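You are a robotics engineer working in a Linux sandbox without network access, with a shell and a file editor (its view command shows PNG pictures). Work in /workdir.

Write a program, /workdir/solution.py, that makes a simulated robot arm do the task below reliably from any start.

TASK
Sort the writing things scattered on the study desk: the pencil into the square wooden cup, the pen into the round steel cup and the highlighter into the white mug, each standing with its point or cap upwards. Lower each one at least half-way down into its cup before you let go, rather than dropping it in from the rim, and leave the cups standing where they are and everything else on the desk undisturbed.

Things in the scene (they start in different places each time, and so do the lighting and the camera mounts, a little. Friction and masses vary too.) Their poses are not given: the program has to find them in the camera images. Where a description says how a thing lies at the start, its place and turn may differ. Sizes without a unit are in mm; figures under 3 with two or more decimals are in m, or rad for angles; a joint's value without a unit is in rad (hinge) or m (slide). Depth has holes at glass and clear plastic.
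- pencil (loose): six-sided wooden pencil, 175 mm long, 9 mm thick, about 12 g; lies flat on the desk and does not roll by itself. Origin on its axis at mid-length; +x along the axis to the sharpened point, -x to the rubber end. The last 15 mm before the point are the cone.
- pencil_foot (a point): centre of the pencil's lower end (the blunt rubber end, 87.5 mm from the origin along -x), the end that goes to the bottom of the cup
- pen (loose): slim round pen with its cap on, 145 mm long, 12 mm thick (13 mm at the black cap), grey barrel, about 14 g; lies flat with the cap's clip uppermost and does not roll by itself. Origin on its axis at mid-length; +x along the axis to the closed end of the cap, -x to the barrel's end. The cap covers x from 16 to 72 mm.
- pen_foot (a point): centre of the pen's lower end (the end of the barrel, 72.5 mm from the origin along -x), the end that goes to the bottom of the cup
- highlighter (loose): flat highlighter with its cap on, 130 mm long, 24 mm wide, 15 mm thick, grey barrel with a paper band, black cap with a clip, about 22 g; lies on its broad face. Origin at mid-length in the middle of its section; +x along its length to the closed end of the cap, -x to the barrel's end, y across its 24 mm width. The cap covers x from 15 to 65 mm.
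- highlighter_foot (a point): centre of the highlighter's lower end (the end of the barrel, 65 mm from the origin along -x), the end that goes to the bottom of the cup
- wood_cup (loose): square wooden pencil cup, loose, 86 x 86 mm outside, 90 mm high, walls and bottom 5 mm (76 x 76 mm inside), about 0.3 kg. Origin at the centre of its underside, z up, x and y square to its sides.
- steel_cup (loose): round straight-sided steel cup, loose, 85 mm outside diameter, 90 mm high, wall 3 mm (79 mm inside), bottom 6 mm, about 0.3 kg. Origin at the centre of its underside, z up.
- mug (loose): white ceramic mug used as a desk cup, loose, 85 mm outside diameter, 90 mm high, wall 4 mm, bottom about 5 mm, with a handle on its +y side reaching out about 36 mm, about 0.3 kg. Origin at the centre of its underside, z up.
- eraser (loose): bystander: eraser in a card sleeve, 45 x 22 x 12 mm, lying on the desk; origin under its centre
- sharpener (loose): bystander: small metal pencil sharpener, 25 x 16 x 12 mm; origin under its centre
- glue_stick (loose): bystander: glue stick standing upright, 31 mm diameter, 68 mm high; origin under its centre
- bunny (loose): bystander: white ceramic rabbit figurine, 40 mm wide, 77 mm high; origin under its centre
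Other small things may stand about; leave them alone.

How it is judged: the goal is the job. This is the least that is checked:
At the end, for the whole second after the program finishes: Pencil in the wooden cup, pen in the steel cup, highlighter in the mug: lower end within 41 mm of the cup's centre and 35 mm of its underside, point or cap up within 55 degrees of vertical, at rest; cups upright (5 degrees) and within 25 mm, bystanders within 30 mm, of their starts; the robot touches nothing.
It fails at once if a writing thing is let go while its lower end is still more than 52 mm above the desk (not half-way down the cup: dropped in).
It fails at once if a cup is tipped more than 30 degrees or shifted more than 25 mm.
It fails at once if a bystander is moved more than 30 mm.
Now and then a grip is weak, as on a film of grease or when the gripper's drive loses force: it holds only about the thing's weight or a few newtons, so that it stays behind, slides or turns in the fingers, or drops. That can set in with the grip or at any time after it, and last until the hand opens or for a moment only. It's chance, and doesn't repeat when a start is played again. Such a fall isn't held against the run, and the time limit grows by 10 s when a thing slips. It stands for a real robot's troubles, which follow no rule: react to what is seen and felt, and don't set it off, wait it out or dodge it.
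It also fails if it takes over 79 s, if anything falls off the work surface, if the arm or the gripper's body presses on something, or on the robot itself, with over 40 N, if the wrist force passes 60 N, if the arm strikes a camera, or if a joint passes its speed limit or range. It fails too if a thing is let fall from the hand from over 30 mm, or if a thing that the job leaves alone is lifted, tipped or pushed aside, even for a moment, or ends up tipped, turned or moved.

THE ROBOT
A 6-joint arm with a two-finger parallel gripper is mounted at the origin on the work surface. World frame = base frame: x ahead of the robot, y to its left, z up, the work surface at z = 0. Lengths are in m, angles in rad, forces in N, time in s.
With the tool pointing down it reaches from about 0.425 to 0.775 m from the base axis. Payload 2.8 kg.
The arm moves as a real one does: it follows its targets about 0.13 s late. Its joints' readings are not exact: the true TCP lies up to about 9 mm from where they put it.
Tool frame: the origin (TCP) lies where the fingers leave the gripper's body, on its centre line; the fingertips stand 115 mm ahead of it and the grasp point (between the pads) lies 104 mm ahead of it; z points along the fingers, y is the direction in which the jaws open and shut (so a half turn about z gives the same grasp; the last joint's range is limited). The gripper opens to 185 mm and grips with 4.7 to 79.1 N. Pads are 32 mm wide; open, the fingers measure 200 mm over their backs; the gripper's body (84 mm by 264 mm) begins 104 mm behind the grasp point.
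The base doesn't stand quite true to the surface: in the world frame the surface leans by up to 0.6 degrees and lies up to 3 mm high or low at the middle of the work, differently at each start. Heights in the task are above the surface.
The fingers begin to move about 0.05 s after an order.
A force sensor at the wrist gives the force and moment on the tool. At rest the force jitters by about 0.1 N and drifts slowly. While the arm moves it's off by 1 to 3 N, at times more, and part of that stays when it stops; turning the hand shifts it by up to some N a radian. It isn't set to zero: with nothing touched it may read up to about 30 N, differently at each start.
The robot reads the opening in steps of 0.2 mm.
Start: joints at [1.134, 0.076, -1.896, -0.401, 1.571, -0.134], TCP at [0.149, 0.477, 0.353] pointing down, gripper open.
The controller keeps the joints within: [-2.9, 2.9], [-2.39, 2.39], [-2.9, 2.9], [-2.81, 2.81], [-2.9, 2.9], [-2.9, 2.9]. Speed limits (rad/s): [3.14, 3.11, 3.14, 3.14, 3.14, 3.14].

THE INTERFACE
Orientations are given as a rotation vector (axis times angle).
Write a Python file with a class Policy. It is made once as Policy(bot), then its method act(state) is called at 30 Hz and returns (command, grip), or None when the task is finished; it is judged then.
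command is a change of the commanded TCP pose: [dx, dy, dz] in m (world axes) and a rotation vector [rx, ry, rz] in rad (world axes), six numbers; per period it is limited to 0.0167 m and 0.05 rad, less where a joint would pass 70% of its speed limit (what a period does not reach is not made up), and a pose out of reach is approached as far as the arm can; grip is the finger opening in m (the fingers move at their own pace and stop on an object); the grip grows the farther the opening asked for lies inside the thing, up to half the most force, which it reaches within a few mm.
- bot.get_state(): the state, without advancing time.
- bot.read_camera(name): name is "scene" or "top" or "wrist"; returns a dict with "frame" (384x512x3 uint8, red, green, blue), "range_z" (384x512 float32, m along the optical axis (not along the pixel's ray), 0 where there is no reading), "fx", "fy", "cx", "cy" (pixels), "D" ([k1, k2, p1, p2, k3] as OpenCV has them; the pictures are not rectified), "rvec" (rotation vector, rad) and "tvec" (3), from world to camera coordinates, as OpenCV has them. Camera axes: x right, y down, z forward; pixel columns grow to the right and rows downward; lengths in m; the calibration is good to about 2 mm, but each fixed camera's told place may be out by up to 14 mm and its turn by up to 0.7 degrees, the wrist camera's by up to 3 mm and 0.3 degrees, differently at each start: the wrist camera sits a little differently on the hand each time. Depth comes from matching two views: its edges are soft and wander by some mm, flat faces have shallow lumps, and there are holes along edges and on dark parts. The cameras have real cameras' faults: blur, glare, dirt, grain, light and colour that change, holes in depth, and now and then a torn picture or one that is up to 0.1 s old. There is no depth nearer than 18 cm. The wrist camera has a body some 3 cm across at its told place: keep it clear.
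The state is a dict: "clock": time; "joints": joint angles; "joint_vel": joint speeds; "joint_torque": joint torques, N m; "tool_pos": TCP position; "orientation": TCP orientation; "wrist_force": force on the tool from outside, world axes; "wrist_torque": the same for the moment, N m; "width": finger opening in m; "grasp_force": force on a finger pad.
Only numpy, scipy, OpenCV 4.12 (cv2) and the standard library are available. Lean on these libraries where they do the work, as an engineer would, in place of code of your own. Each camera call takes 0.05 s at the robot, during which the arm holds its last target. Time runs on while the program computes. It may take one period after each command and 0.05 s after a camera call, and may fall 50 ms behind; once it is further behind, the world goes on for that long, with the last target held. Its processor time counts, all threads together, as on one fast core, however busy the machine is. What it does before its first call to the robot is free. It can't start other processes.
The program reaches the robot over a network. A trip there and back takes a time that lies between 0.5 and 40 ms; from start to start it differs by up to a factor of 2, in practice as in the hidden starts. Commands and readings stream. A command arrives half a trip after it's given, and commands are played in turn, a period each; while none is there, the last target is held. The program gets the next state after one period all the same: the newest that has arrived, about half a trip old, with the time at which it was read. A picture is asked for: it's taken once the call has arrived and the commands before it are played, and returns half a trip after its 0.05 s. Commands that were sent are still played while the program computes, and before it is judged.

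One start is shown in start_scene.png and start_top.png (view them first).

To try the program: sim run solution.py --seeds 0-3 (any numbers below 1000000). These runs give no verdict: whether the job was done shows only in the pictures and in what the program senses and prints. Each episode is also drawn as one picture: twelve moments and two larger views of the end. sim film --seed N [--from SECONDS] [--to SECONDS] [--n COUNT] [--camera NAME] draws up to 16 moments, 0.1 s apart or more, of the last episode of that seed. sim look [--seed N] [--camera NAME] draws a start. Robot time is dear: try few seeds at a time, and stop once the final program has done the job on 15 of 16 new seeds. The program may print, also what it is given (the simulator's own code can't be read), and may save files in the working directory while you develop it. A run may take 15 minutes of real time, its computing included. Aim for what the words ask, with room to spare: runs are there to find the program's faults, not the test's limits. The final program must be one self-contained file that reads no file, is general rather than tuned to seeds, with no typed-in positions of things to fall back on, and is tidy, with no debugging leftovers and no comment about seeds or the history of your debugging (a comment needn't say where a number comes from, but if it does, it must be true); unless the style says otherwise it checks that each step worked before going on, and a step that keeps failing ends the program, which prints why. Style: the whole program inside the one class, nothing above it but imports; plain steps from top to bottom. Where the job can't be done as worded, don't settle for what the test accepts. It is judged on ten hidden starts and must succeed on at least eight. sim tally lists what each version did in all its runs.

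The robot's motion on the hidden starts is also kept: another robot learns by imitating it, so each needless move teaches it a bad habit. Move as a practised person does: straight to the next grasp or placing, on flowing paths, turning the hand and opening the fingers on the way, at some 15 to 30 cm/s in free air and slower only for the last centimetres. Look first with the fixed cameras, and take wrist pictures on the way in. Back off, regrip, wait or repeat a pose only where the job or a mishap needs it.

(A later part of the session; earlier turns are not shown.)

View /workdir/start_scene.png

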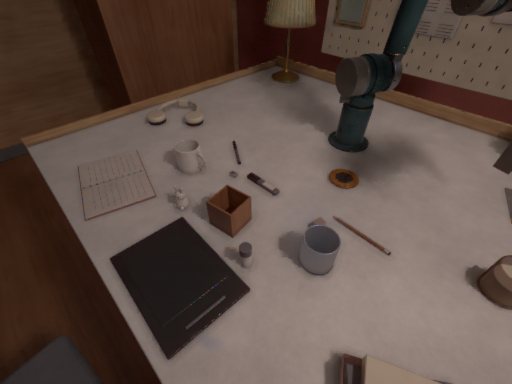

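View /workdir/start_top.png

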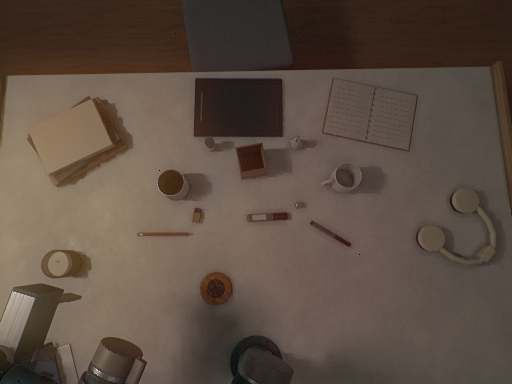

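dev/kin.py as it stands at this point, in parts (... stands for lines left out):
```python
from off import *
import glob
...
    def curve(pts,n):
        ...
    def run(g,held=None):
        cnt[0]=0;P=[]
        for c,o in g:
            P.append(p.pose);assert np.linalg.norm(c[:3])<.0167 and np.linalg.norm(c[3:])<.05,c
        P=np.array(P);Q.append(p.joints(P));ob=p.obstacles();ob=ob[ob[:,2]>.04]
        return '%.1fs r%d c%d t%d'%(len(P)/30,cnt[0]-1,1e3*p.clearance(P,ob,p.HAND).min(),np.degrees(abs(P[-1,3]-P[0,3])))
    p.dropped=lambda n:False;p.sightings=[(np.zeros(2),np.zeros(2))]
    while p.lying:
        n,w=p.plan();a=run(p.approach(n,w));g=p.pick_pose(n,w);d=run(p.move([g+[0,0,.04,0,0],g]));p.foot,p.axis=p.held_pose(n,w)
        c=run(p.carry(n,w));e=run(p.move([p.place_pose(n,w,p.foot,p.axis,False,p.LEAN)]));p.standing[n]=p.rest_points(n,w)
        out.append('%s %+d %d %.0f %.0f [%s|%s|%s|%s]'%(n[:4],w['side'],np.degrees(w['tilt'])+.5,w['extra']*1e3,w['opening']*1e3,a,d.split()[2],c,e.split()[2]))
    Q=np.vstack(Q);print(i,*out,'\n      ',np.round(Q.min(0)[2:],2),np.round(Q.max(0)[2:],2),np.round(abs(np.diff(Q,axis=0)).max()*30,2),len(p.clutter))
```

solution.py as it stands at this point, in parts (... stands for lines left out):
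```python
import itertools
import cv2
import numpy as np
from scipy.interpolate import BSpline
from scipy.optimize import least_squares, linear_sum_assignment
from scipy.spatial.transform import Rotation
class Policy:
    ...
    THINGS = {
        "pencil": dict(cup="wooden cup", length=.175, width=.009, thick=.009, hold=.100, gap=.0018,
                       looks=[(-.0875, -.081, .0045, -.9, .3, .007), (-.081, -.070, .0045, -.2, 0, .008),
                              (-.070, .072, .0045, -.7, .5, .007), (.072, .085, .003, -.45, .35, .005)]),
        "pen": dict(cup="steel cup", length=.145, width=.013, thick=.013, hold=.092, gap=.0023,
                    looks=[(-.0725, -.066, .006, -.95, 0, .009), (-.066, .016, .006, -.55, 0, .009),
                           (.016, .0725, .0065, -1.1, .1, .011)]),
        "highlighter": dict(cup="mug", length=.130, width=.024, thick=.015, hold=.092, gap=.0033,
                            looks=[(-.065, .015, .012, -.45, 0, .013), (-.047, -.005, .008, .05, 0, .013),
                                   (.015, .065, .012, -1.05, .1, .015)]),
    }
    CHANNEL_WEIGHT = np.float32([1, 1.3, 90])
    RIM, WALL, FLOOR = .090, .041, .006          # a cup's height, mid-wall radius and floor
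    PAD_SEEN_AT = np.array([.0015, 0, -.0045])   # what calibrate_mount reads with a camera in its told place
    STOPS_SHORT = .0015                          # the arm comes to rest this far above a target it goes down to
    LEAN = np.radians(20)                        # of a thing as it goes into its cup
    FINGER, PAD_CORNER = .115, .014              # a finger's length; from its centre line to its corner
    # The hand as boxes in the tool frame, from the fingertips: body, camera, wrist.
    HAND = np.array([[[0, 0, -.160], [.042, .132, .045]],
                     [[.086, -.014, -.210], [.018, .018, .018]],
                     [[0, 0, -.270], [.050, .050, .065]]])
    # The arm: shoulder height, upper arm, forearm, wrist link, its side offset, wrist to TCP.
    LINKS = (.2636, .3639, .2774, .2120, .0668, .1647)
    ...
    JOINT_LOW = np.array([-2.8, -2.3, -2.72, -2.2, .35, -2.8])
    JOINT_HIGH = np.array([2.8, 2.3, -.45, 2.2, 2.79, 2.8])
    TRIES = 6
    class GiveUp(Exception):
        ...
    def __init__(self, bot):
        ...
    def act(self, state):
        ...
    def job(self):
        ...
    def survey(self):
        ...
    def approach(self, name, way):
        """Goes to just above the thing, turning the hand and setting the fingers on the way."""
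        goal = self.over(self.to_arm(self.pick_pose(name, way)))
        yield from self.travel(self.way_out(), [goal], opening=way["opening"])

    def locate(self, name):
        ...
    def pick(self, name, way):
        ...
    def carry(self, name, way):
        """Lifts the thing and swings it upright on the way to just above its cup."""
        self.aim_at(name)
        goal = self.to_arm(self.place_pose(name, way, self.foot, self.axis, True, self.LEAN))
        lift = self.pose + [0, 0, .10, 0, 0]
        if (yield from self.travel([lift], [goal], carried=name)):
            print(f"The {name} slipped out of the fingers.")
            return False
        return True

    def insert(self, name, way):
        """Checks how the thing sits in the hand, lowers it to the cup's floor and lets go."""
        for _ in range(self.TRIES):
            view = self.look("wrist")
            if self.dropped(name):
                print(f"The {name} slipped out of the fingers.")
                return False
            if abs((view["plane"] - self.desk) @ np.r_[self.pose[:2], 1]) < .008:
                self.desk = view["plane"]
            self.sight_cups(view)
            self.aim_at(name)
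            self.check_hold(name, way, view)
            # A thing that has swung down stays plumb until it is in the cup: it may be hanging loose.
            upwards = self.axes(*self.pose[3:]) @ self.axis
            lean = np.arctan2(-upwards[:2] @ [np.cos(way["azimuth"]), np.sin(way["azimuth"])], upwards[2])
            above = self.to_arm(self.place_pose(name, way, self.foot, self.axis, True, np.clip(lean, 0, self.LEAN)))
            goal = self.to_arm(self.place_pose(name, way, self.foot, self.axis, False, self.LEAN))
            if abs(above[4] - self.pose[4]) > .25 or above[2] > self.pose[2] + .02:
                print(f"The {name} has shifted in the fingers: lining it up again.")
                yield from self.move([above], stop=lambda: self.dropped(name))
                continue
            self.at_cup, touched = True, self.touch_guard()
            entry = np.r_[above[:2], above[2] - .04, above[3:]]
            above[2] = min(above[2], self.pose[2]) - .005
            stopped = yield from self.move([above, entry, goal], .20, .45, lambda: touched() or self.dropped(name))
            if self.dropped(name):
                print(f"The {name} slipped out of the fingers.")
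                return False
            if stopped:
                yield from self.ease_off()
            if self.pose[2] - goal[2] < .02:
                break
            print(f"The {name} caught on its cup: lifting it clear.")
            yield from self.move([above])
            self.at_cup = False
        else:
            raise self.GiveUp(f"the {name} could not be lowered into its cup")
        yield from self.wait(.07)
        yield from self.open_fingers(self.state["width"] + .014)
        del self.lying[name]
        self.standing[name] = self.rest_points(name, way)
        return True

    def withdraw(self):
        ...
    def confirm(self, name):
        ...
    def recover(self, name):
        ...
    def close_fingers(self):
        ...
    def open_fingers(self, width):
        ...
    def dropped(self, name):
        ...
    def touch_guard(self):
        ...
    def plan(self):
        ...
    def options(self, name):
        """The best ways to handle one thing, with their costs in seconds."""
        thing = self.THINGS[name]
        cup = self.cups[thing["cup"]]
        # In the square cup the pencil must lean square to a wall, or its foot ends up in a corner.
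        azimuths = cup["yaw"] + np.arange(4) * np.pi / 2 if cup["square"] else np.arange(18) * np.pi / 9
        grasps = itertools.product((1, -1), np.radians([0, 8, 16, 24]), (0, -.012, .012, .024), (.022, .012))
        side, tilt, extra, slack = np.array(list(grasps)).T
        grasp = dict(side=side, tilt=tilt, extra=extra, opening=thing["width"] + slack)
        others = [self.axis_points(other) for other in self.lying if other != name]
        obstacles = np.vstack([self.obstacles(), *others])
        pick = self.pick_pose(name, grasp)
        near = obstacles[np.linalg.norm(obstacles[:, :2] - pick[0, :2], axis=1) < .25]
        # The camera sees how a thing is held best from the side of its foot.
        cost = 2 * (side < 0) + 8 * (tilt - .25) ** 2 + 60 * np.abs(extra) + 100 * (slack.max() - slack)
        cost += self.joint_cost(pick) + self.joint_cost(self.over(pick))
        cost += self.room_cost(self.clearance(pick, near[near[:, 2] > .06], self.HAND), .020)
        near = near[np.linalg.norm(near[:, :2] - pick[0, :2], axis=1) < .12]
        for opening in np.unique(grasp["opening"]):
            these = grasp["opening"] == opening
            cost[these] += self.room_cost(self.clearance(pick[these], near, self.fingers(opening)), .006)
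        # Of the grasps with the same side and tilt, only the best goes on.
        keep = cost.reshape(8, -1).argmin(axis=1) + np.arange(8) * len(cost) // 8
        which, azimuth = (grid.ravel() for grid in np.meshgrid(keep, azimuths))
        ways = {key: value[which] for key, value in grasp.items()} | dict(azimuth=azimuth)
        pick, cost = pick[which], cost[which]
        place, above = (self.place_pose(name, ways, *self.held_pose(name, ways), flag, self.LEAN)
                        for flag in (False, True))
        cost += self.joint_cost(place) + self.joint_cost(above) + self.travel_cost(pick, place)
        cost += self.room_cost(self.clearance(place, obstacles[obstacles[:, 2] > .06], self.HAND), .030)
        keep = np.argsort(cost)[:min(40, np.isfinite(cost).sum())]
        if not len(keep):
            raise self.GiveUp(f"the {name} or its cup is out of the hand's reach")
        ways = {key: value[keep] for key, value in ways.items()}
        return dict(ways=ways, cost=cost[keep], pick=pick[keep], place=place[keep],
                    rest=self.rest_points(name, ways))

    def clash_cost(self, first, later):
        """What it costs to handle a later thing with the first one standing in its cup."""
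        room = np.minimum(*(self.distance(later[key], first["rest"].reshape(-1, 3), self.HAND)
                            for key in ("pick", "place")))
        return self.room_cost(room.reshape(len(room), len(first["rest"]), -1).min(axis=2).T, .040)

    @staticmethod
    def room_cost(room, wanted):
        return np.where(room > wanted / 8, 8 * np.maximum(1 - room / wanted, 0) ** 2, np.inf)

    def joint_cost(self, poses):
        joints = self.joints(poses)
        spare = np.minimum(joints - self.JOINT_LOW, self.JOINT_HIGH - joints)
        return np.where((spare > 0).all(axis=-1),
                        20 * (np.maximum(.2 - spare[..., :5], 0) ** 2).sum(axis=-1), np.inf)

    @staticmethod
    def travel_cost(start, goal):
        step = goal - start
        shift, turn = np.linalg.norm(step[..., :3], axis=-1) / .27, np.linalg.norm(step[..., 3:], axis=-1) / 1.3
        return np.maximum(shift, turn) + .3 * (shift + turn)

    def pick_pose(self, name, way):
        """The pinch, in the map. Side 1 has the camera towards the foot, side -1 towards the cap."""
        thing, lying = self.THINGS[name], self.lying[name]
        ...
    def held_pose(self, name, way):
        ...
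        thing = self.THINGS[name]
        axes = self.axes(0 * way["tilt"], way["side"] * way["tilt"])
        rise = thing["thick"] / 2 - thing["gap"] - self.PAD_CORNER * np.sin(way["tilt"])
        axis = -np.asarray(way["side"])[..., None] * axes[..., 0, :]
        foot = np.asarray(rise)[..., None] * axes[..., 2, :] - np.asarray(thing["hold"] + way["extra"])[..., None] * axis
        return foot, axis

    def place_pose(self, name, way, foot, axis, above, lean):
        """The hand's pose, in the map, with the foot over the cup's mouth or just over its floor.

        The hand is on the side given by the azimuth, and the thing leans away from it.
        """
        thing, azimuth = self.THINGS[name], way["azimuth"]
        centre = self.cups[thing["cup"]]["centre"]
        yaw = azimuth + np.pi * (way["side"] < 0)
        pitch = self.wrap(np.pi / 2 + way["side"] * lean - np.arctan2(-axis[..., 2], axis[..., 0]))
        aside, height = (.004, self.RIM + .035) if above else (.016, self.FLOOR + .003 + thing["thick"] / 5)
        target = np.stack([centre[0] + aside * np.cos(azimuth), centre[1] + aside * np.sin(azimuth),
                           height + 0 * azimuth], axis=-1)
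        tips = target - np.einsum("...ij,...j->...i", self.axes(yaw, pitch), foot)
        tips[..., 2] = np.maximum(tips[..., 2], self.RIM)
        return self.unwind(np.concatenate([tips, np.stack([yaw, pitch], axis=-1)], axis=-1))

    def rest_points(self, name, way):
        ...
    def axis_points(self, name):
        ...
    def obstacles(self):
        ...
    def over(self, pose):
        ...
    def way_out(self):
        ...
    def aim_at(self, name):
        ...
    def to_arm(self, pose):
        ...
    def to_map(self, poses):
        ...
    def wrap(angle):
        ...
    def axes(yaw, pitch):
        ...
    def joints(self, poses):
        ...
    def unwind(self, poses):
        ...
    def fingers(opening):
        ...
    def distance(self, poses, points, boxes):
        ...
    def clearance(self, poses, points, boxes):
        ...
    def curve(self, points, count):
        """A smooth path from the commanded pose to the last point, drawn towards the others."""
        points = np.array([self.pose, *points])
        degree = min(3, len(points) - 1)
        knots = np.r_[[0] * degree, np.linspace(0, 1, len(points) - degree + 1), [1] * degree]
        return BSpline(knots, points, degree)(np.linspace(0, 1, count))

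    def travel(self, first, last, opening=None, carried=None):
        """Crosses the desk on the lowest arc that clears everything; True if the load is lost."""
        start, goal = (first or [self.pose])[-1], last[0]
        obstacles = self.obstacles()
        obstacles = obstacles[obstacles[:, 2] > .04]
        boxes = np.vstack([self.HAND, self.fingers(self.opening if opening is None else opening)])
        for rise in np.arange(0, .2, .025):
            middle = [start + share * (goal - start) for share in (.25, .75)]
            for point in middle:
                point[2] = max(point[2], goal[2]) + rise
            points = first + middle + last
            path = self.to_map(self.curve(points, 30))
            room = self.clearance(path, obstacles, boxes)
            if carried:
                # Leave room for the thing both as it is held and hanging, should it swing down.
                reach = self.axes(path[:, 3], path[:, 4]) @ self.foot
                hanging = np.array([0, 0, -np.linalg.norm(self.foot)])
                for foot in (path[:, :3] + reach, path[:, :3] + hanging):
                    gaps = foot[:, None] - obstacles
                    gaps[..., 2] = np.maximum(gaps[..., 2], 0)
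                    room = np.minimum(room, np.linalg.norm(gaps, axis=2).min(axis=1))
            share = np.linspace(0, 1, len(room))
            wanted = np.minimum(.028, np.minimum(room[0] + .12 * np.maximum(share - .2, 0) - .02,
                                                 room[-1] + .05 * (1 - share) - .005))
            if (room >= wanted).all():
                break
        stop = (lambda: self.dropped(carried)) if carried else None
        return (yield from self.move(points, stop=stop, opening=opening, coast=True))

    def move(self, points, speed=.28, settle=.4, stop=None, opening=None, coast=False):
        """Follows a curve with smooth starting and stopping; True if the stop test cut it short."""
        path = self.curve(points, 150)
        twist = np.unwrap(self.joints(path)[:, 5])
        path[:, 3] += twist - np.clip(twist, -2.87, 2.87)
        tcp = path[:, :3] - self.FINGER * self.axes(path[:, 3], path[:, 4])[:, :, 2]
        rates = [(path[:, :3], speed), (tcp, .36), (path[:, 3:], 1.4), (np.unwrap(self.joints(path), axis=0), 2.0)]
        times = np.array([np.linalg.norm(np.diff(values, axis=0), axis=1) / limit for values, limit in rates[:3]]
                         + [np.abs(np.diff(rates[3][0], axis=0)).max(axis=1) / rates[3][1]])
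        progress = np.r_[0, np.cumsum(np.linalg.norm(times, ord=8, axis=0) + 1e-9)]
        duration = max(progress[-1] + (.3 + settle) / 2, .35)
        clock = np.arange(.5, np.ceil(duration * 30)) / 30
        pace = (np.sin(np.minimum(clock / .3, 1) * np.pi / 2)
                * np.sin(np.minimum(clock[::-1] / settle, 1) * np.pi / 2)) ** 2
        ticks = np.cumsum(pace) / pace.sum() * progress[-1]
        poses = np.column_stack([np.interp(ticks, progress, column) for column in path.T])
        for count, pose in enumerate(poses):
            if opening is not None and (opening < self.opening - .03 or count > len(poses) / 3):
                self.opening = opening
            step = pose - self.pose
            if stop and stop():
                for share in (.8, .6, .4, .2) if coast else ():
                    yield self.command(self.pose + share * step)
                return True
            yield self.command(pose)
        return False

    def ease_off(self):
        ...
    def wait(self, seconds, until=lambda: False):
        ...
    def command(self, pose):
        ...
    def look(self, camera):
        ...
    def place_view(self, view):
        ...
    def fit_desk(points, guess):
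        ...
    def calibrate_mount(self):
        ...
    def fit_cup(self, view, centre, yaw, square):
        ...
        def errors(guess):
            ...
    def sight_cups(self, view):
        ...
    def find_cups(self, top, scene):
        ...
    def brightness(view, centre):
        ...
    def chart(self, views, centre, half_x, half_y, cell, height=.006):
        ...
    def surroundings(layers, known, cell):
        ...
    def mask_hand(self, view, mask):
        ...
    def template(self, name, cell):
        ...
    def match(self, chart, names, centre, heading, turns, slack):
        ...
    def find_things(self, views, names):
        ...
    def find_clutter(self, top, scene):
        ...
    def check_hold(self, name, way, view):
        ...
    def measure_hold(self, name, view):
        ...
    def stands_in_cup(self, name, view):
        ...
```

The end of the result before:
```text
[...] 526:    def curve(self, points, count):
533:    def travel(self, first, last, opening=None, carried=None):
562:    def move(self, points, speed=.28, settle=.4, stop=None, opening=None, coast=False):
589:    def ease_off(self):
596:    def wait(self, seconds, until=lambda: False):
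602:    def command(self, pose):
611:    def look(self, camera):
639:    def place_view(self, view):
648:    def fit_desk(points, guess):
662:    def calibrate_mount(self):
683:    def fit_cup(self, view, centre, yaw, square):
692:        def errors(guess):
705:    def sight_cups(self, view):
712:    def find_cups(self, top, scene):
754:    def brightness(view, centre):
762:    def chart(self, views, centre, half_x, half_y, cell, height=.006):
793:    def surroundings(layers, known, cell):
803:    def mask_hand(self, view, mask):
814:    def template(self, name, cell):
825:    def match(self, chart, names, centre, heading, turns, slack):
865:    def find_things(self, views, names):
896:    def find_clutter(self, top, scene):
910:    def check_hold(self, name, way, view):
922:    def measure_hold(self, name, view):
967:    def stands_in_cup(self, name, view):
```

```bash
cd /workdir; python3 - <<'E'
s=open('solution.py').read()
def rep(a,b):
    global s
    assert s.count(a)==1,a
    s=s.replace(a,b)
def between(a,b,new):
    global s
    i=s.index(a);j=s.index(b,i);s=s[:i]+new+s[j:]
rep("    LEAN = np.radians(20)                        # of a thing as it goes into its cup\n","")
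rep("self.foot, self.axis, True, self.LEAN))","self.foot, self.axis, above=True))")
rep('''            above = self.to_arm(self.place_pose(name, way, self.foot, self.axis, True, np.clip(lean, 0, self.LEAN)))
            goal = self.to_arm(self.place_pose(name, way, self.foot, self.axis, False, self.LEAN))
''','''            as_it_is = way | dict(lean=np.clip(lean, 0, way["lean"]))
            above = self.to_arm(self.place_pose(name, as_it_is, self.foot, self.axis, above=True))
            goal = self.to_arm(self.place_pose(name, way, self.foot, self.axis, above=False))
''')
between("        # In the square cup the pencil","        grasps = it",'''        if cup["square"]:
            # The pencil must lean square to a wall, or its foot ends up in a corner.
            azimuths, leans = cup["yaw"] + np.arange(4) * np.pi / 2, np.radians([20, 28])
        else:
            azimuths, leans = np.arange(18) * np.pi / 9, np.radians([20])
''')
rep("which, azimuth = (grid.ravel() for grid in np.meshgrid(keep, azimuths))","which, azimuth, lean = (grid.ravel() for grid in np.meshgrid(keep, azimuths, leans))")
rep("| dict(azimuth=azimuth)","| dict(azimuth=azimuth, lean=lean)")
rep("pick, cost = pick[which], cost[which]","pick, cost = pick[which], cost[which] + 8 * (lean - lean.min())")
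rep("flag, self.LEAN)\n                        for flag","flag) for flag")
rep("foot, axis, above, lean):","foot, axis, above):")
rep('thing, azimuth = self.THINGS[name], way["azimuth"]','thing, azimuth, lean = self.THINGS[name], way["azimuth"], way["lean"]')
rep('''        aside, height = (.004, self.RIM + .035) if above else (.016, self.FLOOR + .003 + thing["thick"] / 5)
''','''        aside = .004 if above else .043 * np.tan(lean)
        height = self.RIM + .035 if above else self.FLOOR + .003 + thing["thick"] / 5
''')
between("    def joint_cost","    @staticmethod\n    def travel_cost",'''    def joint_cost(self, poses):
        """Grows as a joint nears the end of its range or the forearm's end nears the desk."""
        joints = self.joints(poses)
        spare = np.minimum(joints - self.JOINT_LOW, self.JOINT_HIGH - joints)
        shoulder, upper, fore = self.LINKS[:3]
        height = shoulder + upper * np.cos(joints[..., 1]) + fore * np.cos(joints[..., 1] - joints[..., 2])
        cost = 20 * (np.maximum(.2 - spare[..., :5], 0) ** 2).sum(axis=-1) + self.room_cost(height - .075, .08)
        return np.where((spare > 0).all(axis=-1), cost, np.inf)

''')
open('solution.py','w').write(s)
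k=open('dev/kin.py').read()
k=k.replace(",False,p.LEAN)]))",",False)]));p.at_cup=True;del p.lying[n]").replace("len(p.clutter))","'z4 %.3f'%(.2636+.3639*np.cos(Q[:,1])+.2774*np.cos(Q[:,1]-Q[:,2])).min(),'T %.1f'%(len(Q)/30))").replace("*out,'\\n      ',","*out,").replace("%.0f %.0f [","%.0f L%.0f [").replace("w['opening']*1e3","np.degrees(w['lean'])")
open('dev/kin.py','w').write(k)
E
OMP_NUM_THREADS=1 python3 dev/kin.py
```

```text
0 pen -1 16 0 L20 [1.5s r0 c51 t4|c49|2.8s r0 c49 t16|c82] penc +1 16 0 L20 [1.3s r0 c82 t12|c81|2.1s r0 c81 t60|c69] high +1 8 0 L20 [1.9s r0 c69 t77|c42|2.3s r0 c42 t89|c64] [-2.54 -1.76  0.5  -2.2 ] [-1.32 -0.02  2.44 -0.13] 1.93 z4 0.264 T 16.6
1 high -1 16 0 L20 [2.3s r0 c140 t62|c32|2.2s r0 c32 t9|c84] pen -1 16 0 L20 [1.7s r0 c84 t45|c27|2.3s r0 c27 t33|c49] penc +1 16 0 L20 [1.8s r0 c49 t2|c105|1.9s r0 c105 t41|c54] [-2.44 -1.83  0.65 -1.37] [-1.81 -0.33  2.5   2.03] 1.82 z4 0.198 T 16.8
2 pen +1 8 -12 L20 [1.5s r0 c120 t26|c75|3.2s r0 c76 t33|c54] high +1 16 0 L20 [1.6s r0 c54 t3|c44|2.2s r0 c44 t3|c60] penc +1 8 0 L20 [1.6s r0 c60 t36|c97|2.1s r0 c97 t65|c70] [-2.69 -2.03  0.5  -2.32] [-1.01  0.3   1.79 -0.13] 1.92 z4 0.185 T 16.8
3 pen +1 16 0 L20 [1.8s r0 c139 t47|c76|1.9s r0 c76 t19|c83] penc +1 24 0 L20 [2.0s r0 c83 t2|c18|2.1s r0 c18 t6|c88] high -1 16 0 L20 [1.3s r0 c88 t30|c49|1.9s r0 c49 t6|c66] [-2.56 -2.01  0.73 -2.39] [-0.93  0.34  2.43 -0.13] 1.89 z4 0.191 T 15.7
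4 high -1 16 0 L20 [1.5s r0 c150 t25|c45|2.3s r0 c45 t106|c69] penc +1 16 0 L20 [1.6s r0 c69 t63|c20|1.7s r0 c20 t3|c58] pen +1 16 0 L20 [1.6s r0 c58 t5|c33|1.7s r0 c33 t6|c86] [-2.41 -1.48  0.64 -0.19] [-1.53 -0.21  2.51  2.28] 1.9 z4 0.246 T 15.0
5 high +1 8 0 L20 [1.6s r0 c120 t20|c61|2.2s r0 c61 t12|c26] pen +1 0 0 L20 [1.7s r0 c26 t46|c47|2.6s r0 c47 t132|c65] penc -1 16 0 L20 [1.5s r0 c65 t39|c44|3.0s r0 c44 t135|c70] [-2.59 -1.75  0.64 -1.28] [-0.68  0.98  2.49  0.41] 1.91 z4 0.217 T 17.2
6 high -1 16 0 L20 [1.4s r2 c77 t37|c60|1.7s r0 c60 t9|c79] pen +1 16 0 L20 [2.0s r0 c79 t5|c29|2.1s r0 c29 t65|c62] penc -1 16 0 L20 [2.2s r1 c62 t102|c57|1.9s r0 c57 t61|c80] [-2.09 -1.16  0.63 -2.6 ] [-0.16  1.    2.4   1.47] 1.99 z4 0.253 T 16.0
7 pen -1 16 0 L20 [1.4s r0 c83 t20|c69|2.3s r0 c69 t6|c86] high +1 16 0 L20 [1.3s r0 c86 t3|c50|2.0s r0 c50 t3|c77] penc +1 16 0 L20 [2.9s r0 c77 t2|c18|2.1s r0 c18 t69|c58] [-2.36 -1.06  0.74 -2.65] [-0.7   0.73  2.33 -0.13] 1.99 z4 0.310 T 16.6
8 high +1 16 0 L20 [1.9s r0 c146 t30|c74|2.6s r0 c74 t22|c57] pen -1 16 0 L20 [2.2s r0 c57 t119|c22|3.2s r0 c22 t39|c83] penc +1 16 0 L20 [1.7s r2 c83 t19|c21|1.7s r0 c21 t4|c81] [-2.62 -1.65  0.63 -1.8 ] [-0.78  0.55  2.48  2.42] 1.99 z4 0.242 T 18.0
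9 high +1 16 0 L20 [2.7s r0 c144 t32|c76|2.3s r0 c77 t79|c57] pen +1 8 0 L20 [1.7s r0 c57 t2|c59|2.4s r0 c59 t36|c37] penc +1 16 0 L20 [2.1s r0 c37 t12|c64|2.3s r0 c64 t77|c82] [-2.66 -2.16  1.32 -1.17] [-0.69  0.7   2.47  2.41] 1.98 z4 0.144 T 18.1
10 pen -1 16 0 L20 [1.7s r1 c110 t24|c28|1.7s r0 c28 t2|c78] high +1 16 0 L20 [2.2s r0 c78 t12|c55|1.7s r0 c55 t12|c69] penc +1 16 0 L20 [2.3s r0 c69 t23|c44|1.7s r0 c44 t0|c67] [-2.31 -1.22  0.63 -2.5 ] [-1.7  -0.21  2.51 -0.13] 1.4 z4 0.244 T 16.0
11 high +1 16 0 L20 [1.9s r0 c122 t100|c54|3.0s r0 c54 t92|c72] pen +1 16 0 L20 [1.6s r0 c72 t22|c38|2.1s r0 c38 t42|c82] penc +1 16 0 L20 [1.7s r0 c82 t53|c44|2.0s r0 c44 t42|c75] [-2.63 -1.95  0.63 -2.69] [-0.75  0.66  1.84 -0.13] 1.93 z4 0.206 T 17.0
12 pen +1 8 0 L20 [1.6s r0 c148 t19|c116|2.0s r0 c116 t46|c74] high -1 16 0 L20 [2.2s r1 c74 t99|c53|2.3s r0 c53 t79|c80] penc +1 16 0 L20 [1.2s r0 c80 t22|c18|2.2s r2 c18 t19|c61] [-2.69 -2.02  0.64 -2.58] [-0.    1.08  2.31 -0.03] 1.97 z4 0.256 T 16.1
13 pen +1 8 0 L20 [1.4s r0 c124 t45|c125|2.3s r0 c125 t86|c56] high +1 16 0 L20 [1.7s r0 c56 t25|c64|3.0s r0 c65 t165|c56] penc +1 8 0 L20 [1.5s r0 c56 t36|c33|2.1s r0 c33 t16|c45] [-2.61 -1.92  0.5  -2.69] [-0.76  0.58  2.52  1.86] 1.97 z4 0.252 T 16.6
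14 penc +1 24 0 L20 [2.1s r0 c154 t138|c83|3.2s r0 c83 t29|c89] pen +1 8 0 L20 [1.6s r0 c56 t31|c28|3.0s r0 c28 t66|c39] high +1 8 0 L20 [2.4s r0 c39 t109|c64|1.8s r0 c64 t29|c30] [-2.63 -1.78  0.58 -1.36] [-0.78  0.67  2.51  2.1 ] 1.98 z4 0.274 T 18.8
15 penc +1 16 0 L20 [2.5s r0 c140 t25|c63|2.9s r0 c63 t139|c78] high +1 16 0 L20 [1.7s r0 c59 t22|c59|2.4s r0 c71 t9|c62] pen -1 16 0 L20 [1.7s r0 c62 t45|c28|1.8s r0 c28 t45|c61] [-2.69 -2.06  0.74 -1.18] [-0.74  0.64  2.5   2.08] 1.97 z4 0.160 T 17.6
16 high +1 16 0 L20 [2.0s r0 c133 t47|c37|1.9s r0 c37 t19|c65] pen -1 16 0 L20 [1.4s r0 c65 t19|c54|2.1s r0 c54 t59|c81] penc +1 16 0 L20 [1.7s r0 c81 t12|c126|3.2s r0 c126 t79|c80] [-2.58 -1.99  0.63 -2.24] [-1.09  0.24  2.42 -0.13] 1.89 z4 0.241 T 16.9
17 pen -1 16 0 L20 [1.9s r0 c107 t119|c52|1.8s r0 c52 t12|c84] high +1 16 0 L20 [1.7s r0 c77 t69|c28|2.0s r0 c28 t9|c84] penc +1 8 0 L20 [1.4s r0 c84 t6|c45|2.2s r0 c45 t47|c43] [-2.33 -1.22  0.64 -0.13] [-1.36 -0.02  2.59  2.34] 1.86 z4 0.264 T 15.5
18 penc +1 16 0 L20 [2.0s r0 c137 t47|c31|2.0s r0 c31 t19|c66] high +1 16 0 L20 [1.6s r0 c60 t23|c31|1.8s r0 c31 t43|c32] pen -1 16 0 L20 [1.6s r0 c32 t66|c41|3.0s r0 c41 t52|c91] [-2.4  -1.67  0.63 -2.59] [-1.58 -0.3   1.83  1.2 ] 1.95 z4 0.201 T 16.6
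19 high +1 16 0 L20 [2.6s r0 c131 t175|c22|1.7s r0 c22 t2|c76] penc +1 8 0 L20 [2.4s r0 c76 t26|c71|2.2s r0 c71 t21|c43] pen +1 8 0 L20 [1.6s r0 c43 t28|c37|1.9s r0 c37 t2|c77] [-2.62 -1.95  1.37 -0.13] [-1.38  0.11  2.57  2.5 ] 1.96 z4 0.181 T 16.9
20 high +1 8 0 L20 [1.9s r0 c147 t121|c84|3.2s r0 c84 t133|c25] pen -1 16 0 L20 [1.8s r0 c25 t89|c63|2.3s r0 c63 t89|c62] penc +1 16 0 L20 [1.4s r0 c62 t2|c65|2.1s r0 c65 t29|c79] [-2.69 -1.96  0.57 -2.79] [-0.54  0.83  2.51 -0.13] 1.95 z4 0.260 T 17.4
21 penc -1 24 0 L28 [1.6s r1 c93 t59|c57|2.2s r0 c57 t92|c89] pen +1 8 0 L20 [1.8s r2 c89 t73|c36|1.7s r0 c36 t32|c50] high +1 16 0 L20 [1.9s r0 c50 t12|c35|1.7s r0 c35 t6|c78] [-2.29 -1.81  0.98 -0.13] [-0.56  0.53  2.64  2.78] 1.9 z4 0.180 T 15.7
22 high +1 8 0 L20 [1.8s r0 c169 t19|c65|2.7s r0 c65 t12|c29] penc -1 16 0 L20 [1.5s r1 c29 t56|c33|3.0s r0 c34 t111|c79] pen +1 24 24 L20 [2.1s r0 c79 t1|c51|1.7s r0 c51 t6|c102] [-2.59 -1.85  0.69 -2.34] [-0.59  0.75  2.5  -0.13] 1.83 z4 0.259 T 17.6
23 high +1 16 0 L20 [2.7s r0 c146 t20|c42|1.9s r0 c43 t32|c52] pen +1 16 0 L20 [2.3s r0 c52 t99|c87|3.0s r0 c99 t79|c83] penc +1 16 0 L20 [1.5s r0 c83 t6|c56|2.6s r0 c56 t11|c43] [-2.53 -1.63  0.9  -2.05] [-0.64  0.73  2.51  1.76] 1.93 z4 0.244 T 18.6
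24 pen +1 16 0 L20 [2.2s r0 c76 t142|c103|1.9s r0 c103 t29|c43] high +1 8 0 L20 [1.9s r0 c43 t65|c33|2.1s r0 c33 t45|c66] penc -1 16 0 L20 [1.7s r0 c66 t69|c51|2.5s r0 c51 t48|c69] [-2.41 -1.64  0.76 -0.13] [-0.75  0.61  2.54  2.77] 1.98 z4 0.191 T 16.9
25 high +1 16 0 L20 [2.1s r2 c121 t100|c36|2.1s r0 c36 t72|c78] pen -1 16 0 L20 [2.1s r1 c78 t102|c27|1.9s r0 c27 t22|c85] penc -1 8 0 L20 [1.7s r0 c86 t62|c39|2.5s r0 c39 t65|c73] [-2.39 -1.97  0.65 -2.78] [-0.37  0.79  2.45  2.39] 1.99 z4 0.177 T 17.1
26 high +1 16 0 L20 [1.8s r0 c132 t40|c27|3.7s r0 c27 t232|c80] pen +1 16 0 L20 [2.2s r0 c80 t2|c24|1.8s r0 c24 t22|c69] penc +1 16 0 L20 [2.6s r0 c69 t82|c118|2.5s r0 c118 t102|c73] [-2.6  -1.9   1.35 -1.79] [-0.67  0.68  2.5   2.55] 1.74 z4 0.216 T 19.2
27 pen +1 8 0 L20 [2.5s r0 c125 t112|c71|2.2s r0 c71 t79|c75] penc +1 16 0 L20 [1.6s r0 c75 t16|c68|2.9s r0 c68 t59|c54] high +1 8 0 L20 [1.5s r0 c54 t29|c31|2.1s r0 c31 t26|c45] [-2.62 -1.84  1.3  -0.13] [-0.88  0.6   2.57  2.42] 1.96 z4 0.255 T 17.4
28 high -1 16 0 L20 [1.4s r0 c98 t20|c26|1.7s r0 c26 t6|c80] pen +1 16 0 L20 [2.8s r0 c80 t9|c20|2.3s r0 c21 t49|c56] penc +1 8 0 L28 [1.8s r0 c56 t22|c41|3.6s r2 c41 t200|c71] [-2.64 -2.06  0.89 -2.74] [-0.58  0.78  2.51  2.15] 2.0 z4 0.176 T 18.0
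29 penc +1 16 0 L28 [1.9s r1 c120 t87|c22|1.8s r0 c22 t18|c77] high +1 16 0 L20 [3.3s r0 c77 t78|c57|1.8s r0 c57 t39|c81] pen -1 16 0 L20 [1.6s r0 c81 t56|c58|1.8s r0 c58 t36|c66] [-2.5  -2.18  0.65 -2.77] [-1.05  0.25  2.38 -0.13] 1.95 z4 0.151 T 16.8
30 penc +1 16 0 L20 [2.7s r2 c70 t189|c46|1.7s r0 c46 t13|c62] pen -1 16 0 L20 [2.1s r0 c62 t93|c24|1.8s r0 c24 t29|c86] high +1 16 0 L20 [1.5s r0 c86 t9|c76|2.4s r0 c76 t49|c54] [-2.38 -2.07  0.73 -1.65] [-1.18  0.23  2.51  2.71] 2.0 z4 0.171 T 16.9
31 high +1 16 0 L20 [2.5s r0 c139 t27|c30|1.9s r0 c30 t39|c62] penc +1 24 0 L20 [2.8s r0 c62 t149|c39|3.0s r0 c39 t89|c91] pen +1 16 0 L20 [1.5s r0 c91 t20|c61|3.2s r0 c61 t99|c58] [-2.48 -2.09  0.92 -2.07] [-0.48  0.83  2.48  2.77] 1.94 z4 0.174 T 19.6
32 pen -1 16 0 L20 [1.4s r0 c85 t45|c83|2.3s r0 c83 t52|c72] high +1 16 0 L20 [1.4s r0 c72 t2|c59|2.0s r0 c59 t42|c69] penc +1 0 0 L20 [1.8s r0 c70 t79|c81|3.0s r0 c81 t23|c27] [-2.53 -1.56  0.83 -2.1 ] [-0.68  0.81  2.58  0.64] 1.93 z4 0.281 T 16.6
33 penc -1 24 0 L20 [2.8s r0 c127 t102|c18|2.0s r0 c18 t46|c89] high -1 16 0 L20 [1.5s r0 c89 t29|c33|3.0s r0 c33 t146|c81] pen +1 16 0 L20 [1.4s r0 c81 t52|c25|1.9s r0 c25 t32|c55] [-2.46 -1.97  0.65 -2.5 ] [-1.4  -0.01  2.51  0.84] 1.91 z4 0.194 T 17.3
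34 pen +1 16 0 L20 [2.0s r0 c169 t129|c65|2.8s r0 c65 t42|c81] high +1 8 0 L20 [1.6s r0 c81 t16|c65|3.2s r0 c65 t182|c56] penc +1 16 0 L20 [2.3s r1 c57 t2|c28|1.7s r0 c28 t5|c83] [-2.63 -1.88  0.64 -2.14] [-0.57  0.88  2.3   1.82] 1.95 z4 0.265 T 18.3
35 penc +1 8 0 L20 [1.8s r0 c116 t5|c76|2.9s r0 c76 t11|c60] pen +1 8 0 L20 [1.8s r0 c60 t51|c127|2.0s r0 c127 t52|c51] high +1 0 0 L20 [2.7s r0 c51 t139|c112|2.9s r0 c110 t0|c24] [-2.6  -1.86  0.49 -1.69] [-0.    1.04  2.55  0.69] 1.97 z4 0.221 T 18.7
36 pen +1 16 0 L20 [1.8s r0 c122 t64|c30|2.2s r0 c30 t36|c67] high -1 16 0 L20 [2.4s r0 c67 t122|c31|2.0s r0 c31 t76|c52] penc +1 24 0 L20 [1.4s r0 c52 t39|c21|2.5s r0 c21 t109|c96] [-2.37 -1.51  0.63 -2.21] [-0.63  0.79  2.05  2.41] 1.97 z4 0.246 T 17.0
37 pen -1 16 0 L20 [2.0s r0 c104 t122|c42|2.2s r0 c42 t49|c68] penc +1 24 0 L20 [1.5s r0 c50 t62|c43|1.8s r0 c46 t1|c94] high +1 16 0 L20 [1.5s r0 c85 t28|c27|3.2s r0 c27 t32|c72] [-2.47 -1.89  0.71 -0.13] [-0.77  0.47  2.48  2.77] 1.96 z4 0.203 T 16.8
38 high -1 16 0 L20 [1.7s r0 c82 t38|c32|1.8s r0 c32 t45|c76] pen +1 8 0 L20 [1.9s r0 c76 t26|c44|2.0s r0 c44 t6|c44] penc +1 8 0 L20 [1.7s r0 c44 t26|c67|2.3s r0 c67 t22|c32] [-2.56 -1.85  0.55 -2.48] [-0.68  0.81  2.47 -0.13] 1.99 z4 0.192 T 16.1
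39 penc +1 16 0 L20 [2.7s r0 c144 t14|c45|2.0s r0 c45 t8|c78] pen +1 24 0 L20 [1.8s r0 c64 t24|c45|2.1s r0 c45 t19|c42] high +1 16 0 L20 [2.1s r0 c42 t12|c34|1.7s r0 c35 t12|c35] [-2.48 -1.86  0.72 -2.8 ] [-0.59  0.63  1.97 -0.13] 1.97 z4 0.166 T 17.0
40 penc +1 16 0 L20 [2.4s r0 c89 t165|c84|1.8s r0 c85 t21|c57] pen -1 16 0 L20 [1.8s r0 c57 t91|c23|2.2s r0 c23 t39|c82] high +1 16 0 L20 [1.5s r0 c82 t6|c88|2.4s r0 c88 t12|c65] [-2.26 -1.08  0.73 -2.27] [-0.94  0.41  2.43  2.46] 1.9 z4 0.310 T 16.8
41 penc +1 8 0 L28 [1.5s r0 c176 t4|c95|3.2s r0 c95 t173|c71] high +1 8 0 L20 [1.6s r0 c58 t20|c32|3.0s r0 c32 t56|c38] pen +1 16 0 L20 [1.7s r0 c38 t12|c56|1.8s r0 c56 t6|c67] [-2.63 -1.89  1.3  -0.94] [-0.73  0.81  2.44  1.4 ] 1.98 z4 0.259 T 17.3
42 high +1 8 0 L20 [1.7s r0 c174 t22|c70|2.6s r0 c70 t129|c28] pen +1 8 0 L20 [1.9s r0 c28 t29|c115|2.1s r0 c115 t69|c76] penc +1 16 0 L20 [2.2s r0 c76 t72|c49|2.3s r0 c49 t67|c72] [-2.64 -2.1   1.34 -0.58] [-0.61  0.9   2.57  2.17] 1.99 z4 0.177 T 17.5
43 high +1 8 0 L20 [1.6s r0 c157 t7|c46|2.2s r0 c46 t19|c31] pen +1 16 0 L20 [2.9s r0 c31 t139|c53|1.9s r0 c53 t19|c81] penc +1 0 0 L20 [1.7s r0 c82 t46|c109|3.3s r0 c109 t162|c61] [-2.58 -1.8   0.56 -1.06] [-0.    1.17  2.31  1.58] 2.37 z4 0.266 T 18.2
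44 high +1 16 0 L20 [1.9s r0 c136 t47|c35|3.0s r0 c35 t59|c64] penc -1 16 0 L20 [1.8s r0 c64 t82|c89|2.1s r0 c89 t49|c81] pen +1 16 0 L20 [1.4s r0 c81 t10|c48|1.9s r0 c48 t22|c59] [-2.44 -1.63  0.65 -2.01] [-0.64  0.44  2.33  1.5 ] 1.91 z4 0.213 T 16.7
45 penc +1 16 0 L20 [2.1s r0 c71 t135|c76|3.4s r0 c76 t168|c60] pen +1 0 0 L20 [1.5s r0 c60 t37|c39|2.3s r0 c39 t42|c64] high +1 8 0 L20 [2.8s r0 c60 t139|c125|2.5s r0 c125 t79|c44] [-2.56 -1.93  0.59 -2.76] [-0.94  0.69  2.65  1.86] 1.99 z4 0.156 T 19.1
46 penc -1 16 0 L20 [2.5s r0 c108 t102|c36|2.1s r0 c36 t60|c78] pen +1 16 0 L20 [1.8s r0 c42 t76|c31|3.1s r0 c33 t66|c78] high +1 8 0 L20 [1.4s r0 c41 t3|c28|2.4s r0 c28 t23|c39] [-2.38 -1.92  0.66 -0.13] [-0.91  0.74  2.45  2.54] 1.97 z4 0.175 T 17.9
47 high -1 16 0 L20 [1.6s r0 c129 t25|c28|3.0s r0 c28 t12|c80] penc +1 16 0 L20 [1.4s r0 c80 t9|c69|3.0s r0 c69 t147|c74] pen +1 16 0 L20 [1.9s r0 c74 t75|c31|1.7s r0 c31 t32|c65] [-2.39 -1.36  1.45 -2.22] [-1.08  0.44  2.51  2.74] 1.79 z4 0.247 T 17.2
```

```bash
cd /workdir; python3 - <<'E'
s=open('solution.py').read()
def rep(a,b):
    global s
    assert s.count(a)==1,a
    s=s.replace(a,b)
def between(a,b,new):
    global s
    i=s.index(a);j=s.index(b,i);s=s[:i]+new+s[j:]
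between("    def travel(self","    def move(self",'''    def travel(self, first, goal, opening, carried=None):
        """Crosses the desk on the flattest arc that clears everything; True if the load is lost."""
        start = (first or [self.pose])[-1]
        best = (np.inf, None)
        arcs = itertools.product(np.arange(0, .16, .025), (0, -.04, .04, -.08, -.12))
        for rise, outwards in sorted(arcs, key=lambda arc: np.hypot(*arc)):
            middle = [start + share * (goal - start) for share in (.25, .75)]
            for point in middle:
                point[:2] *= 1 + outwards / np.linalg.norm(point[:2])
                point[2] = max(point[2], goal[2]) + rise
            points = [*first, *middle, goal]
            fault = self.path_fault(self.curve(points, 30), opening, carried)
            if fault < best[0]:
                best = (fault, points)
            if fault <= 0:
                break
        stop = (lambda: self.dropped(carried)) if carried else None
        return (yield from self.move(best[1], stop=stop, opening=opening, coast=True))

    def path_fault(self, path, opening, carried):
        """How far a path falls short of the room it should have, and of the joints' ranges."""
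        joints = self.joints(path)
        beyond = np.maximum(self.JOINT_LOW - joints, joints - self.JOINT_HIGH)[:, :5].max(axis=1)
        strain = beyond.max() - max(beyond[0], beyond[-1], 0) - .03
        if strain > 0:
            return .05 + strain
        path, obstacles = self.to_map(path), self.obstacles()
        obstacles = obstacles[obstacles[:, 2] > .04]
        room = self.clearance(path, obstacles, np.vstack([self.HAND, self.fingers(opening or .024)]))
        if carried:
            # Leave room for the thing both as it is held and hanging, should it swing down.
            for foot in (self.axes(path[:, 3], path[:, 4]) @ self.foot, [0, 0, -np.linalg.norm(self.foot)]):
                gaps = (path[:, :3] + foot)[:, None] - obstacles
                gaps[..., 2] = np.maximum(gaps[..., 2], 0)
                room = np.minimum(room, np.linalg.norm(gaps, axis=2).min(axis=1))
        # Near its ends a path cannot have more room than the ends themselves have.
        share = np.linspace(0, 1, len(room))
        from_start = room[0] - .02 + .12 * np.maximum(share - .2, 0)
        to_goal = room[-1] - .005 + .05 * (1 - share)
        return (np.minimum(.028, np.minimum(from_start, to_goal)) - room).max()

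''')
rep('self.travel(self.way_out(), [goal], opening=way["opening"])','self.travel(self.way_out(), goal, way["opening"])')
rep('self.travel([lift], [goal], carried=name)','self.travel([lift], goal, 0, carried=name)')
rep("cost = 2 * (side < 0)","cost = 1.5 * (side < 0)")
rep("thick=.015, hold=.092","thick=.015, hold=.096")
between("        rates = [(path","        duration = max",'''        # Each piece of the path takes as long as the slowest of: fingertips, TCP, turn, joints.
        times = [np.linalg.norm(np.diff(values, axis=0), ord=order, axis=1) / limit for values, order, limit in (
            (path[:, :3], 2, speed), (tcp, 2, .36), (path[:, 3:], 2, 1.4),
            (np.unwrap(self.joints(path), axis=0), np.inf, 1.95))]
        progress = np.r_[0, np.cumsum(np.linalg.norm(times, ord=8, axis=0) + 1e-9)]
''')
open('solution.py','w').write(s)
E
OMP_NUM_THREADS=1 python3 dev/kin.py > kin.txt; grep -o "r[0-9]*" kin.txt | sort | uniq -c | tr '\n' ' '; echo; grep -o " c[0-9]*\||c[0-9]*" kin.txt | tr -d ' |c' | sort -n | head -8 | tr '\n' ' '; echo; grep -o " t[0-9]*" kin.txt | tr -d ' t' | sort -n | tail -12 | tr '\n' ' ';echo; grep -o " -1 " kin.txt | wc -l; sed 's/.*|c[0-9]*\] //' kin.txt | tr -d '[]' | awk '{for(i=1;i<=NF;i++){if(NR==1||$i<a[i])a[i]=$i;if(NR==1||$i>b[i])b[i]=$i}}END{for(i=1;i<=NF;i++)printf "%s..%s  ",a[i],b[i];print NR}'; sed -n 1,310p solution.py
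```

```text
    271 r0       5 r1       2 r10       1 r19       4 r2       5 r4 
18 18 18 18 18 18 18 18 
139 142 146 147 162 165 165 173 175 182 200 232 
39
-2.69..-2.09  -2.18..-1.05  0.49..1.45  -2.8..-0.13  -1.79..-0.43  -0.32..0.98  1.79..2.64  -0.13..2.78  1.41..1.95  z4..z4  0.144..0.310  T..T  15.0..19.2  48
import itertools

import cv2
import numpy as np
from scipy.interpolate import BSpline
from scipy.optimize import least_squares, linear_sum_assignment
from scipy.spatial.transform import Rotation


class Policy:
    """Stands the pencil, the pen and the highlighter in their cups.

    Each thing is pinched just above its middle with the hand leaning towards its cap, is swung
    nearly upright on the way to its cup, and is let go with its foot just over the cup's floor.

    A hand pose is (x, y, z, yaw, pitch): the point between the fingertips, the heading of the
    tool's x axis (the camera's side), and how far the fingers swing from straight down towards
    that heading. The jaws always open horizontally. The map of the desk is kept in the top
    camera's x and y, with heights above the desk.
    """

    # hold: from the foot to the pinch. gap: fingertips over the desk at the pinch.
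    # looks: (from x, to x, half width, log brightness, log redness, height), against the desk.
    THINGS = {
        "pencil": dict(cup="wooden cup", length=.175, width=.009, thick=.009, hold=.100, gap=.0018,
                       looks=[(-.0875, -.081, .0045, -.9, .3, .007), (-.081, -.070, .0045, -.2, 0, .008),
                              (-.070, .072, .0045, -.7, .5, .007), (.072, .085, .003, -.45, .35, .005)]),
        "pen": dict(cup="steel cup", length=.145, width=.013, thick=.013, hold=.092, gap=.0023,
                    looks=[(-.0725, -.066, .006, -.95, 0, .009), (-.066, .016, .006, -.55, 0, .009),
                           (.016, .0725, .0065, -1.1, .1, .011)]),
        "highlighter": dict(cup="mug", length=.130, width=.024, thick=.015, hold=.096, gap=.0033,
                            looks=[(-.065, .015, .012, -.45, 0, .013), (-.047, -.005, .008, .05, 0, .013),
                                   (.015, .065, .012, -1.05, .1, .015)]),
    }
    CHANNEL_WEIGHT = np.float32([1, 1.3, 90])
    RIM, WALL, FLOOR = .090, .041, .006          # a cup's height, mid-wall radius and floor
    PAD_SEEN_AT = np.array([.0015, 0, -.0045])   # what calibrate_mount reads with a camera in its told place
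    STOPS_SHORT = .0015                          # the arm comes to rest this far above a target it goes down to
    FINGER, PAD_CORNER = .115, .014              # a finger's length; from its centre line to its corner
    # The hand as boxes in the tool frame, from the fingertips: body, camera, wrist.
    HAND = np.array([[[0, 0, -.160], [.042, .132, .045]],
                     [[.086, -.014, -.210], [.018, .018, .018]],
                     [[0, 0, -.270], [.050, .050, .065]]])
    # The arm: shoulder height, upper arm, forearm, wrist link, its side offset, wrist to TCP.
    LINKS = (.2636, .3639, .2774, .2120, .0668, .1647)
    # Joint ranges that keep the arm clear of itself and of its singular poses.
    JOINT_LOW = np.array([-2.8, -2.3, -2.72, -2.2, .35, -2.8])
    JOINT_HIGH = np.array([2.8, 2.3, -.45, 2.2, 2.79, 2.8])
    TRIES = 6

    class GiveUp(Exception):
        """A step that keeps failing."""

    def __init__(self, bot):
        self.bot = bot
        self.templates = {(name, cell): self.template(name, cell)
                          for name in self.THINGS for cell in (.003, .0015)}
        self.rays = {}
        self.offset = {name: np.zeros(2) for name in ("top", "scene", "wrist")}   # camera to map
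        self.sightings = []                      # (place in the map, offset seen by the wrist camera)
        self.mount, self.mount_error = None, np.zeros(3)
        self.desk = np.zeros(3)                  # z = desk . (x, y, 1), as the arm finds it
        self.lying, self.standing = {}, {}
        self.cups = self.clutter = None
        self.foot = self.axis = None             # of the thing in the hand, in the tool frame
        self.at_cup = False
        self.state = bot.get_state()
        self.position = np.array(self.state["tool_pos"])
        self.rotation = Rotation.from_rotvec(self.state["orientation"])
        axes = self.rotation.as_matrix()
        self.pose = np.r_[self.position + self.FINGER * axes[:, 2], np.arctan2(axes[1, 0], axes[0, 0]), 0]
        self.opening = self.state["width"]
        self.steps = self.job()

    def act(self, state):
        self.state = state
        try:
            return next(self.steps, None)
        except self.GiveUp as reason:
            print(f"Stopped: {reason}")
            return None

    # ------------------------------------------------------------------ the job

    def job(self):
        self.survey()
        tries = dict.fromkeys(self.THINGS, 0)
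        just_placed = None
        while self.lying:
            name, way = self.plan()
            tries[name] += 1
            if tries[name] > self.TRIES:
                raise self.GiveUp(f"the {name} is still not in its cup after {self.TRIES} tries")
            yield from self.approach(name, way)
            located = self.locate(name)
            if just_placed:
                self.confirm(just_placed)
                just_placed = None
            if located == "other way round":
                continue
            if located == "missing":
                yield from self.recover(name)
                continue
            if not (yield from self.pick(name, way)):
                continue
            if not (yield from self.carry(name, way)):
                if self.pose[2] > .13:           # lost lower down, it lies where it was
                    yield from self.recover(name)
                continue
            if not (yield from self.insert(name, way)):
                yield from self.recover(name)
                continue
            just_placed = name
            if not self.lying:
                yield from self.withdraw()
                self.confirm(name)
                just_placed = None
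        print("Done: every writing thing has been put in its cup.")

    def survey(self):
        """Finds the cups, the writing things and everything else from where the arm starts."""
        self.calibrate_mount()
        views = []
        for _ in range(self.TRIES):
            top, scene = self.look("top"), self.look("scene")
            self.cups = self.find_cups(top, scene)
            if self.cups:
                views += [top, scene]
                self.lying = self.find_things(views, list(self.THINGS))
                if len(self.lying) == len(self.THINGS):
                    self.clutter = self.find_clutter(top, scene)
                    return
        raise self.GiveUp("the three cups and the three writing things were not all found")

    def approach(self, name, way):
        """Goes to just above the thing, turning the hand and setting the fingers on the way."""
        goal = self.over(self.to_arm(self.pick_pose(name, way)))
        yield from self.travel(self.way_out(), goal, way["opening"])

    def locate(self, name):
        """Corrects the thing's place with a wrist picture: 'there', 'other way round' or 'missing'."""
        known = self.lying[name]
        for sweep, enough in ((6, .65), (30, .5)):
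            view = self.look("wrist")
            chart = self.chart([view], known["centre"], .15, .15, .0015, self.THINGS[name]["thick"] / 2)
            turns = np.arange(-sweep, sweep + 1, 2)
            seen = self.match(chart, [name], known["centre"], known["heading"], turns, .03)[name]
            if seen["score"] > enough and abs(seen["turn"]) < sweep:
                break
        else:
            return "missing"
        self.desk = view["plane"]
        moved = seen["centre"] - known["centre"]
        self.sightings.append((known["centre"], self.offset["wrist"] - moved))
        self.sight_cups(view)
        self.offset["wrist"] = self.offset["wrist"] - moved
        # Which end is the cap is decided by the earlier pictures and this one together.
        agrees = abs(self.wrap(seen["heading"] - known["heading"])) < 1
        sureness = known["sureness"] + (seen["sureness"] if agrees else -seen["sureness"])
        heading = seen["heading"] + (np.pi if not agrees and sureness > 0 else 0)
        known.update(heading=self.wrap(heading), support=seen["support"], sureness=abs(sureness))
        return "there" if sureness > 0 else "other way round"

    def pick(self, name, way):
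        """Comes down around the thing and closes on it."""
        thing = self.THINGS[name]
        goal = self.to_arm(self.pick_pose(name, way)) - [0, 0, self.STOPS_SHORT, 0, 0]
        if (yield from self.move([goal + [0, 0, .04, 0, 0], goal], .22, .65, self.touch_guard())):
            yield from self.ease_off()
            if self.pose[2] - goal[2] > thing["thick"] / 2 + .003:
                print(f"The fingers met something above the {name}.")
                return False
        yield from self.close_fingers()
        if self.state["grasp_force"] < 12 and not self.dropped(name):
            print(f"The grip on the {name} feels weak: gripping again.")
            yield from self.open_fingers(way["opening"])
            yield from self.close_fingers()
        if self.dropped(name) or self.state["width"] > thing["width"] + .006:
            print(f"The fingers did not close on the {name}.")
            yield from self.open_fingers(way["opening"])
            return False
        self.foot, self.axis = self.held_pose(name, way)
        return True

    def carry(self, name, way):
        """Lifts the thing and swings it upright on the way to just above its cup."""
        self.aim_at(name)
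        goal = self.to_arm(self.place_pose(name, way, self.foot, self.axis, above=True))
        lift = self.pose + [0, 0, .10, 0, 0]
        if (yield from self.travel([lift], goal, 0, carried=name)):
            print(f"The {name} slipped out of the fingers.")
            return False
        return True

    def insert(self, name, way):
        """Checks how the thing sits in the hand, lowers it to the cup's floor and lets go."""
        for _ in range(self.TRIES):
            view = self.look("wrist")
            if self.dropped(name):
                print(f"The {name} slipped out of the fingers.")
                return False
            if abs((view["plane"] - self.desk) @ np.r_[self.pose[:2], 1]) < .008:
                self.desk = view["plane"]
            self.sight_cups(view)
            self.aim_at(name)
            self.check_hold(name, way, view)
            # A thing that has swung down stays plumb until it is in the cup: it may be hanging loose.
            upwards = self.axes(*self.pose[3:]) @ self.axis
            lean = np.arctan2(-upwards[:2] @ [np.cos(way["azimuth"]), np.sin(way["azimuth"])], upwards[2])
            as_it_is = way | dict(lean=np.clip(lean, 0, way["lean"]))
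            above = self.to_arm(self.place_pose(name, as_it_is, self.foot, self.axis, above=True))
            goal = self.to_arm(self.place_pose(name, way, self.foot, self.axis, above=False))
            if abs(above[4] - self.pose[4]) > .25 or above[2] > self.pose[2] + .02:
                print(f"The {name} has shifted in the fingers: lining it up again.")
                yield from self.move([above], stop=lambda: self.dropped(name))
                continue
            self.at_cup, touched = True, self.touch_guard()
            entry = np.r_[above[:2], above[2] - .04, above[3:]]
            above[2] = min(above[2], self.pose[2]) - .005
            stopped = yield from self.move([above, entry, goal], .20, .45, lambda: touched() or self.dropped(name))
            if self.dropped(name):
                print(f"The {name} slipped out of the fingers.")
                return False
            if stopped:
                yield from self.ease_off()
            if self.pose[2] - goal[2] < .02:
                break
            print(f"The {name} caught on its cup: lifting it clear.")
            yield from self.move([above])
            self.at_cup = False
        else:
            raise self.GiveUp(f"the {name} could not be lowered into its cup")
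        yield from self.wait(.07)
        yield from self.open_fingers(self.state["width"] + .014)
        del self.lying[name]
        self.standing[name] = self.rest_points(name, way)
        return True

    def withdraw(self):
        """Backs the fingers away from the cup."""
        out = self.way_out()
        yield from self.move(out + [out[-1] + [0, 0, .04, 0, 0]])
        yield from self.wait(.2)

    def confirm(self, name):
        """Makes sure the thing stands in its cup; if it lies on the desk, it is to be done again."""
        views = []
        for camera in ("scene", "top", "wrist", "scene"):
            views.append(self.look(camera))
            if self.stands_in_cup(name, views[-1]):
                return
        found = self.find_things(views, [name])
        if found:
            print(f"The {name} did not stay in its cup.")
            self.lying.update(found)
            self.standing.pop(name)
        else:
            print(f"The {name} went into its cup, but the cameras cannot see it there.")

    def recover(self, name):
        """Finds a thing that got away: from where the hand is, then with the arm out of the way."""
        del self.lying[name]
        self.opening = self.THINGS[name]["width"] + .014
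        bearing = np.arctan2(self.pose[1], self.pose[0])
        lookouts = [np.r_[self.pose[:2], .23, self.pose[3], 0]]
        for aside in bearing + np.sign(bearing) * np.array([-.6, .6]):
            lookouts.append(np.r_[.48 * np.cos(aside), .48 * np.sin(aside), .25, bearing, 0])
        for lookout in lookouts:
            yield from self.move(self.way_out() + [lookout])
            yield from self.wait(.15)
            views = [self.look(camera) for camera in ("wrist", "scene", "top")]
            found = self.find_things(views, [name])
            stands = any(self.stands_in_cup(name, view) for view in views)
            if found and (found[name]["score"] > .75 or not stands):
                self.lying.update(found)
                return
            if stands:
                print(f"The {name} has come to stand in its cup.")
                self.standing[name] = self.rest_points(name, dict(azimuth=np.arange(8) * np.pi / 4)).reshape(-1, 3)
                return
        raise self.GiveUp(f"the {name} is neither on the desk nor standing in its cup")

    def close_fingers(self):
        """Closes until the fingers have come to a stop."""
        self.opening = 0
        yield from self.wait(.15)
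        for _ in range(30):
            before = self.state["width"]
            yield self.command(self.pose)
            if self.state["grasp_force"] > 15 or (abs(before - self.state["width"]) < 1e-4 and before < .03):
                break
        yield from self.wait(.1, lambda: self.state["grasp_force"] > 15)

    def open_fingers(self, width):
        self.opening = width
        yield from self.wait(1, lambda: self.state["width"] > width - .008)
        if self.state["width"] <= width - .008:
            raise self.GiveUp("the fingers do not open")

    def dropped(self, name):
        return self.state["width"] < self.THINGS[name]["thick"] / 2

    def touch_guard(self):
        """A test for whether the hand has met something since now."""
        before = self.state["wrist_force"][2]
        return lambda: self.state["wrist_force"][2] - before > 6

    # ------------------------------------------------------------------ planning

    def plan(self):
```

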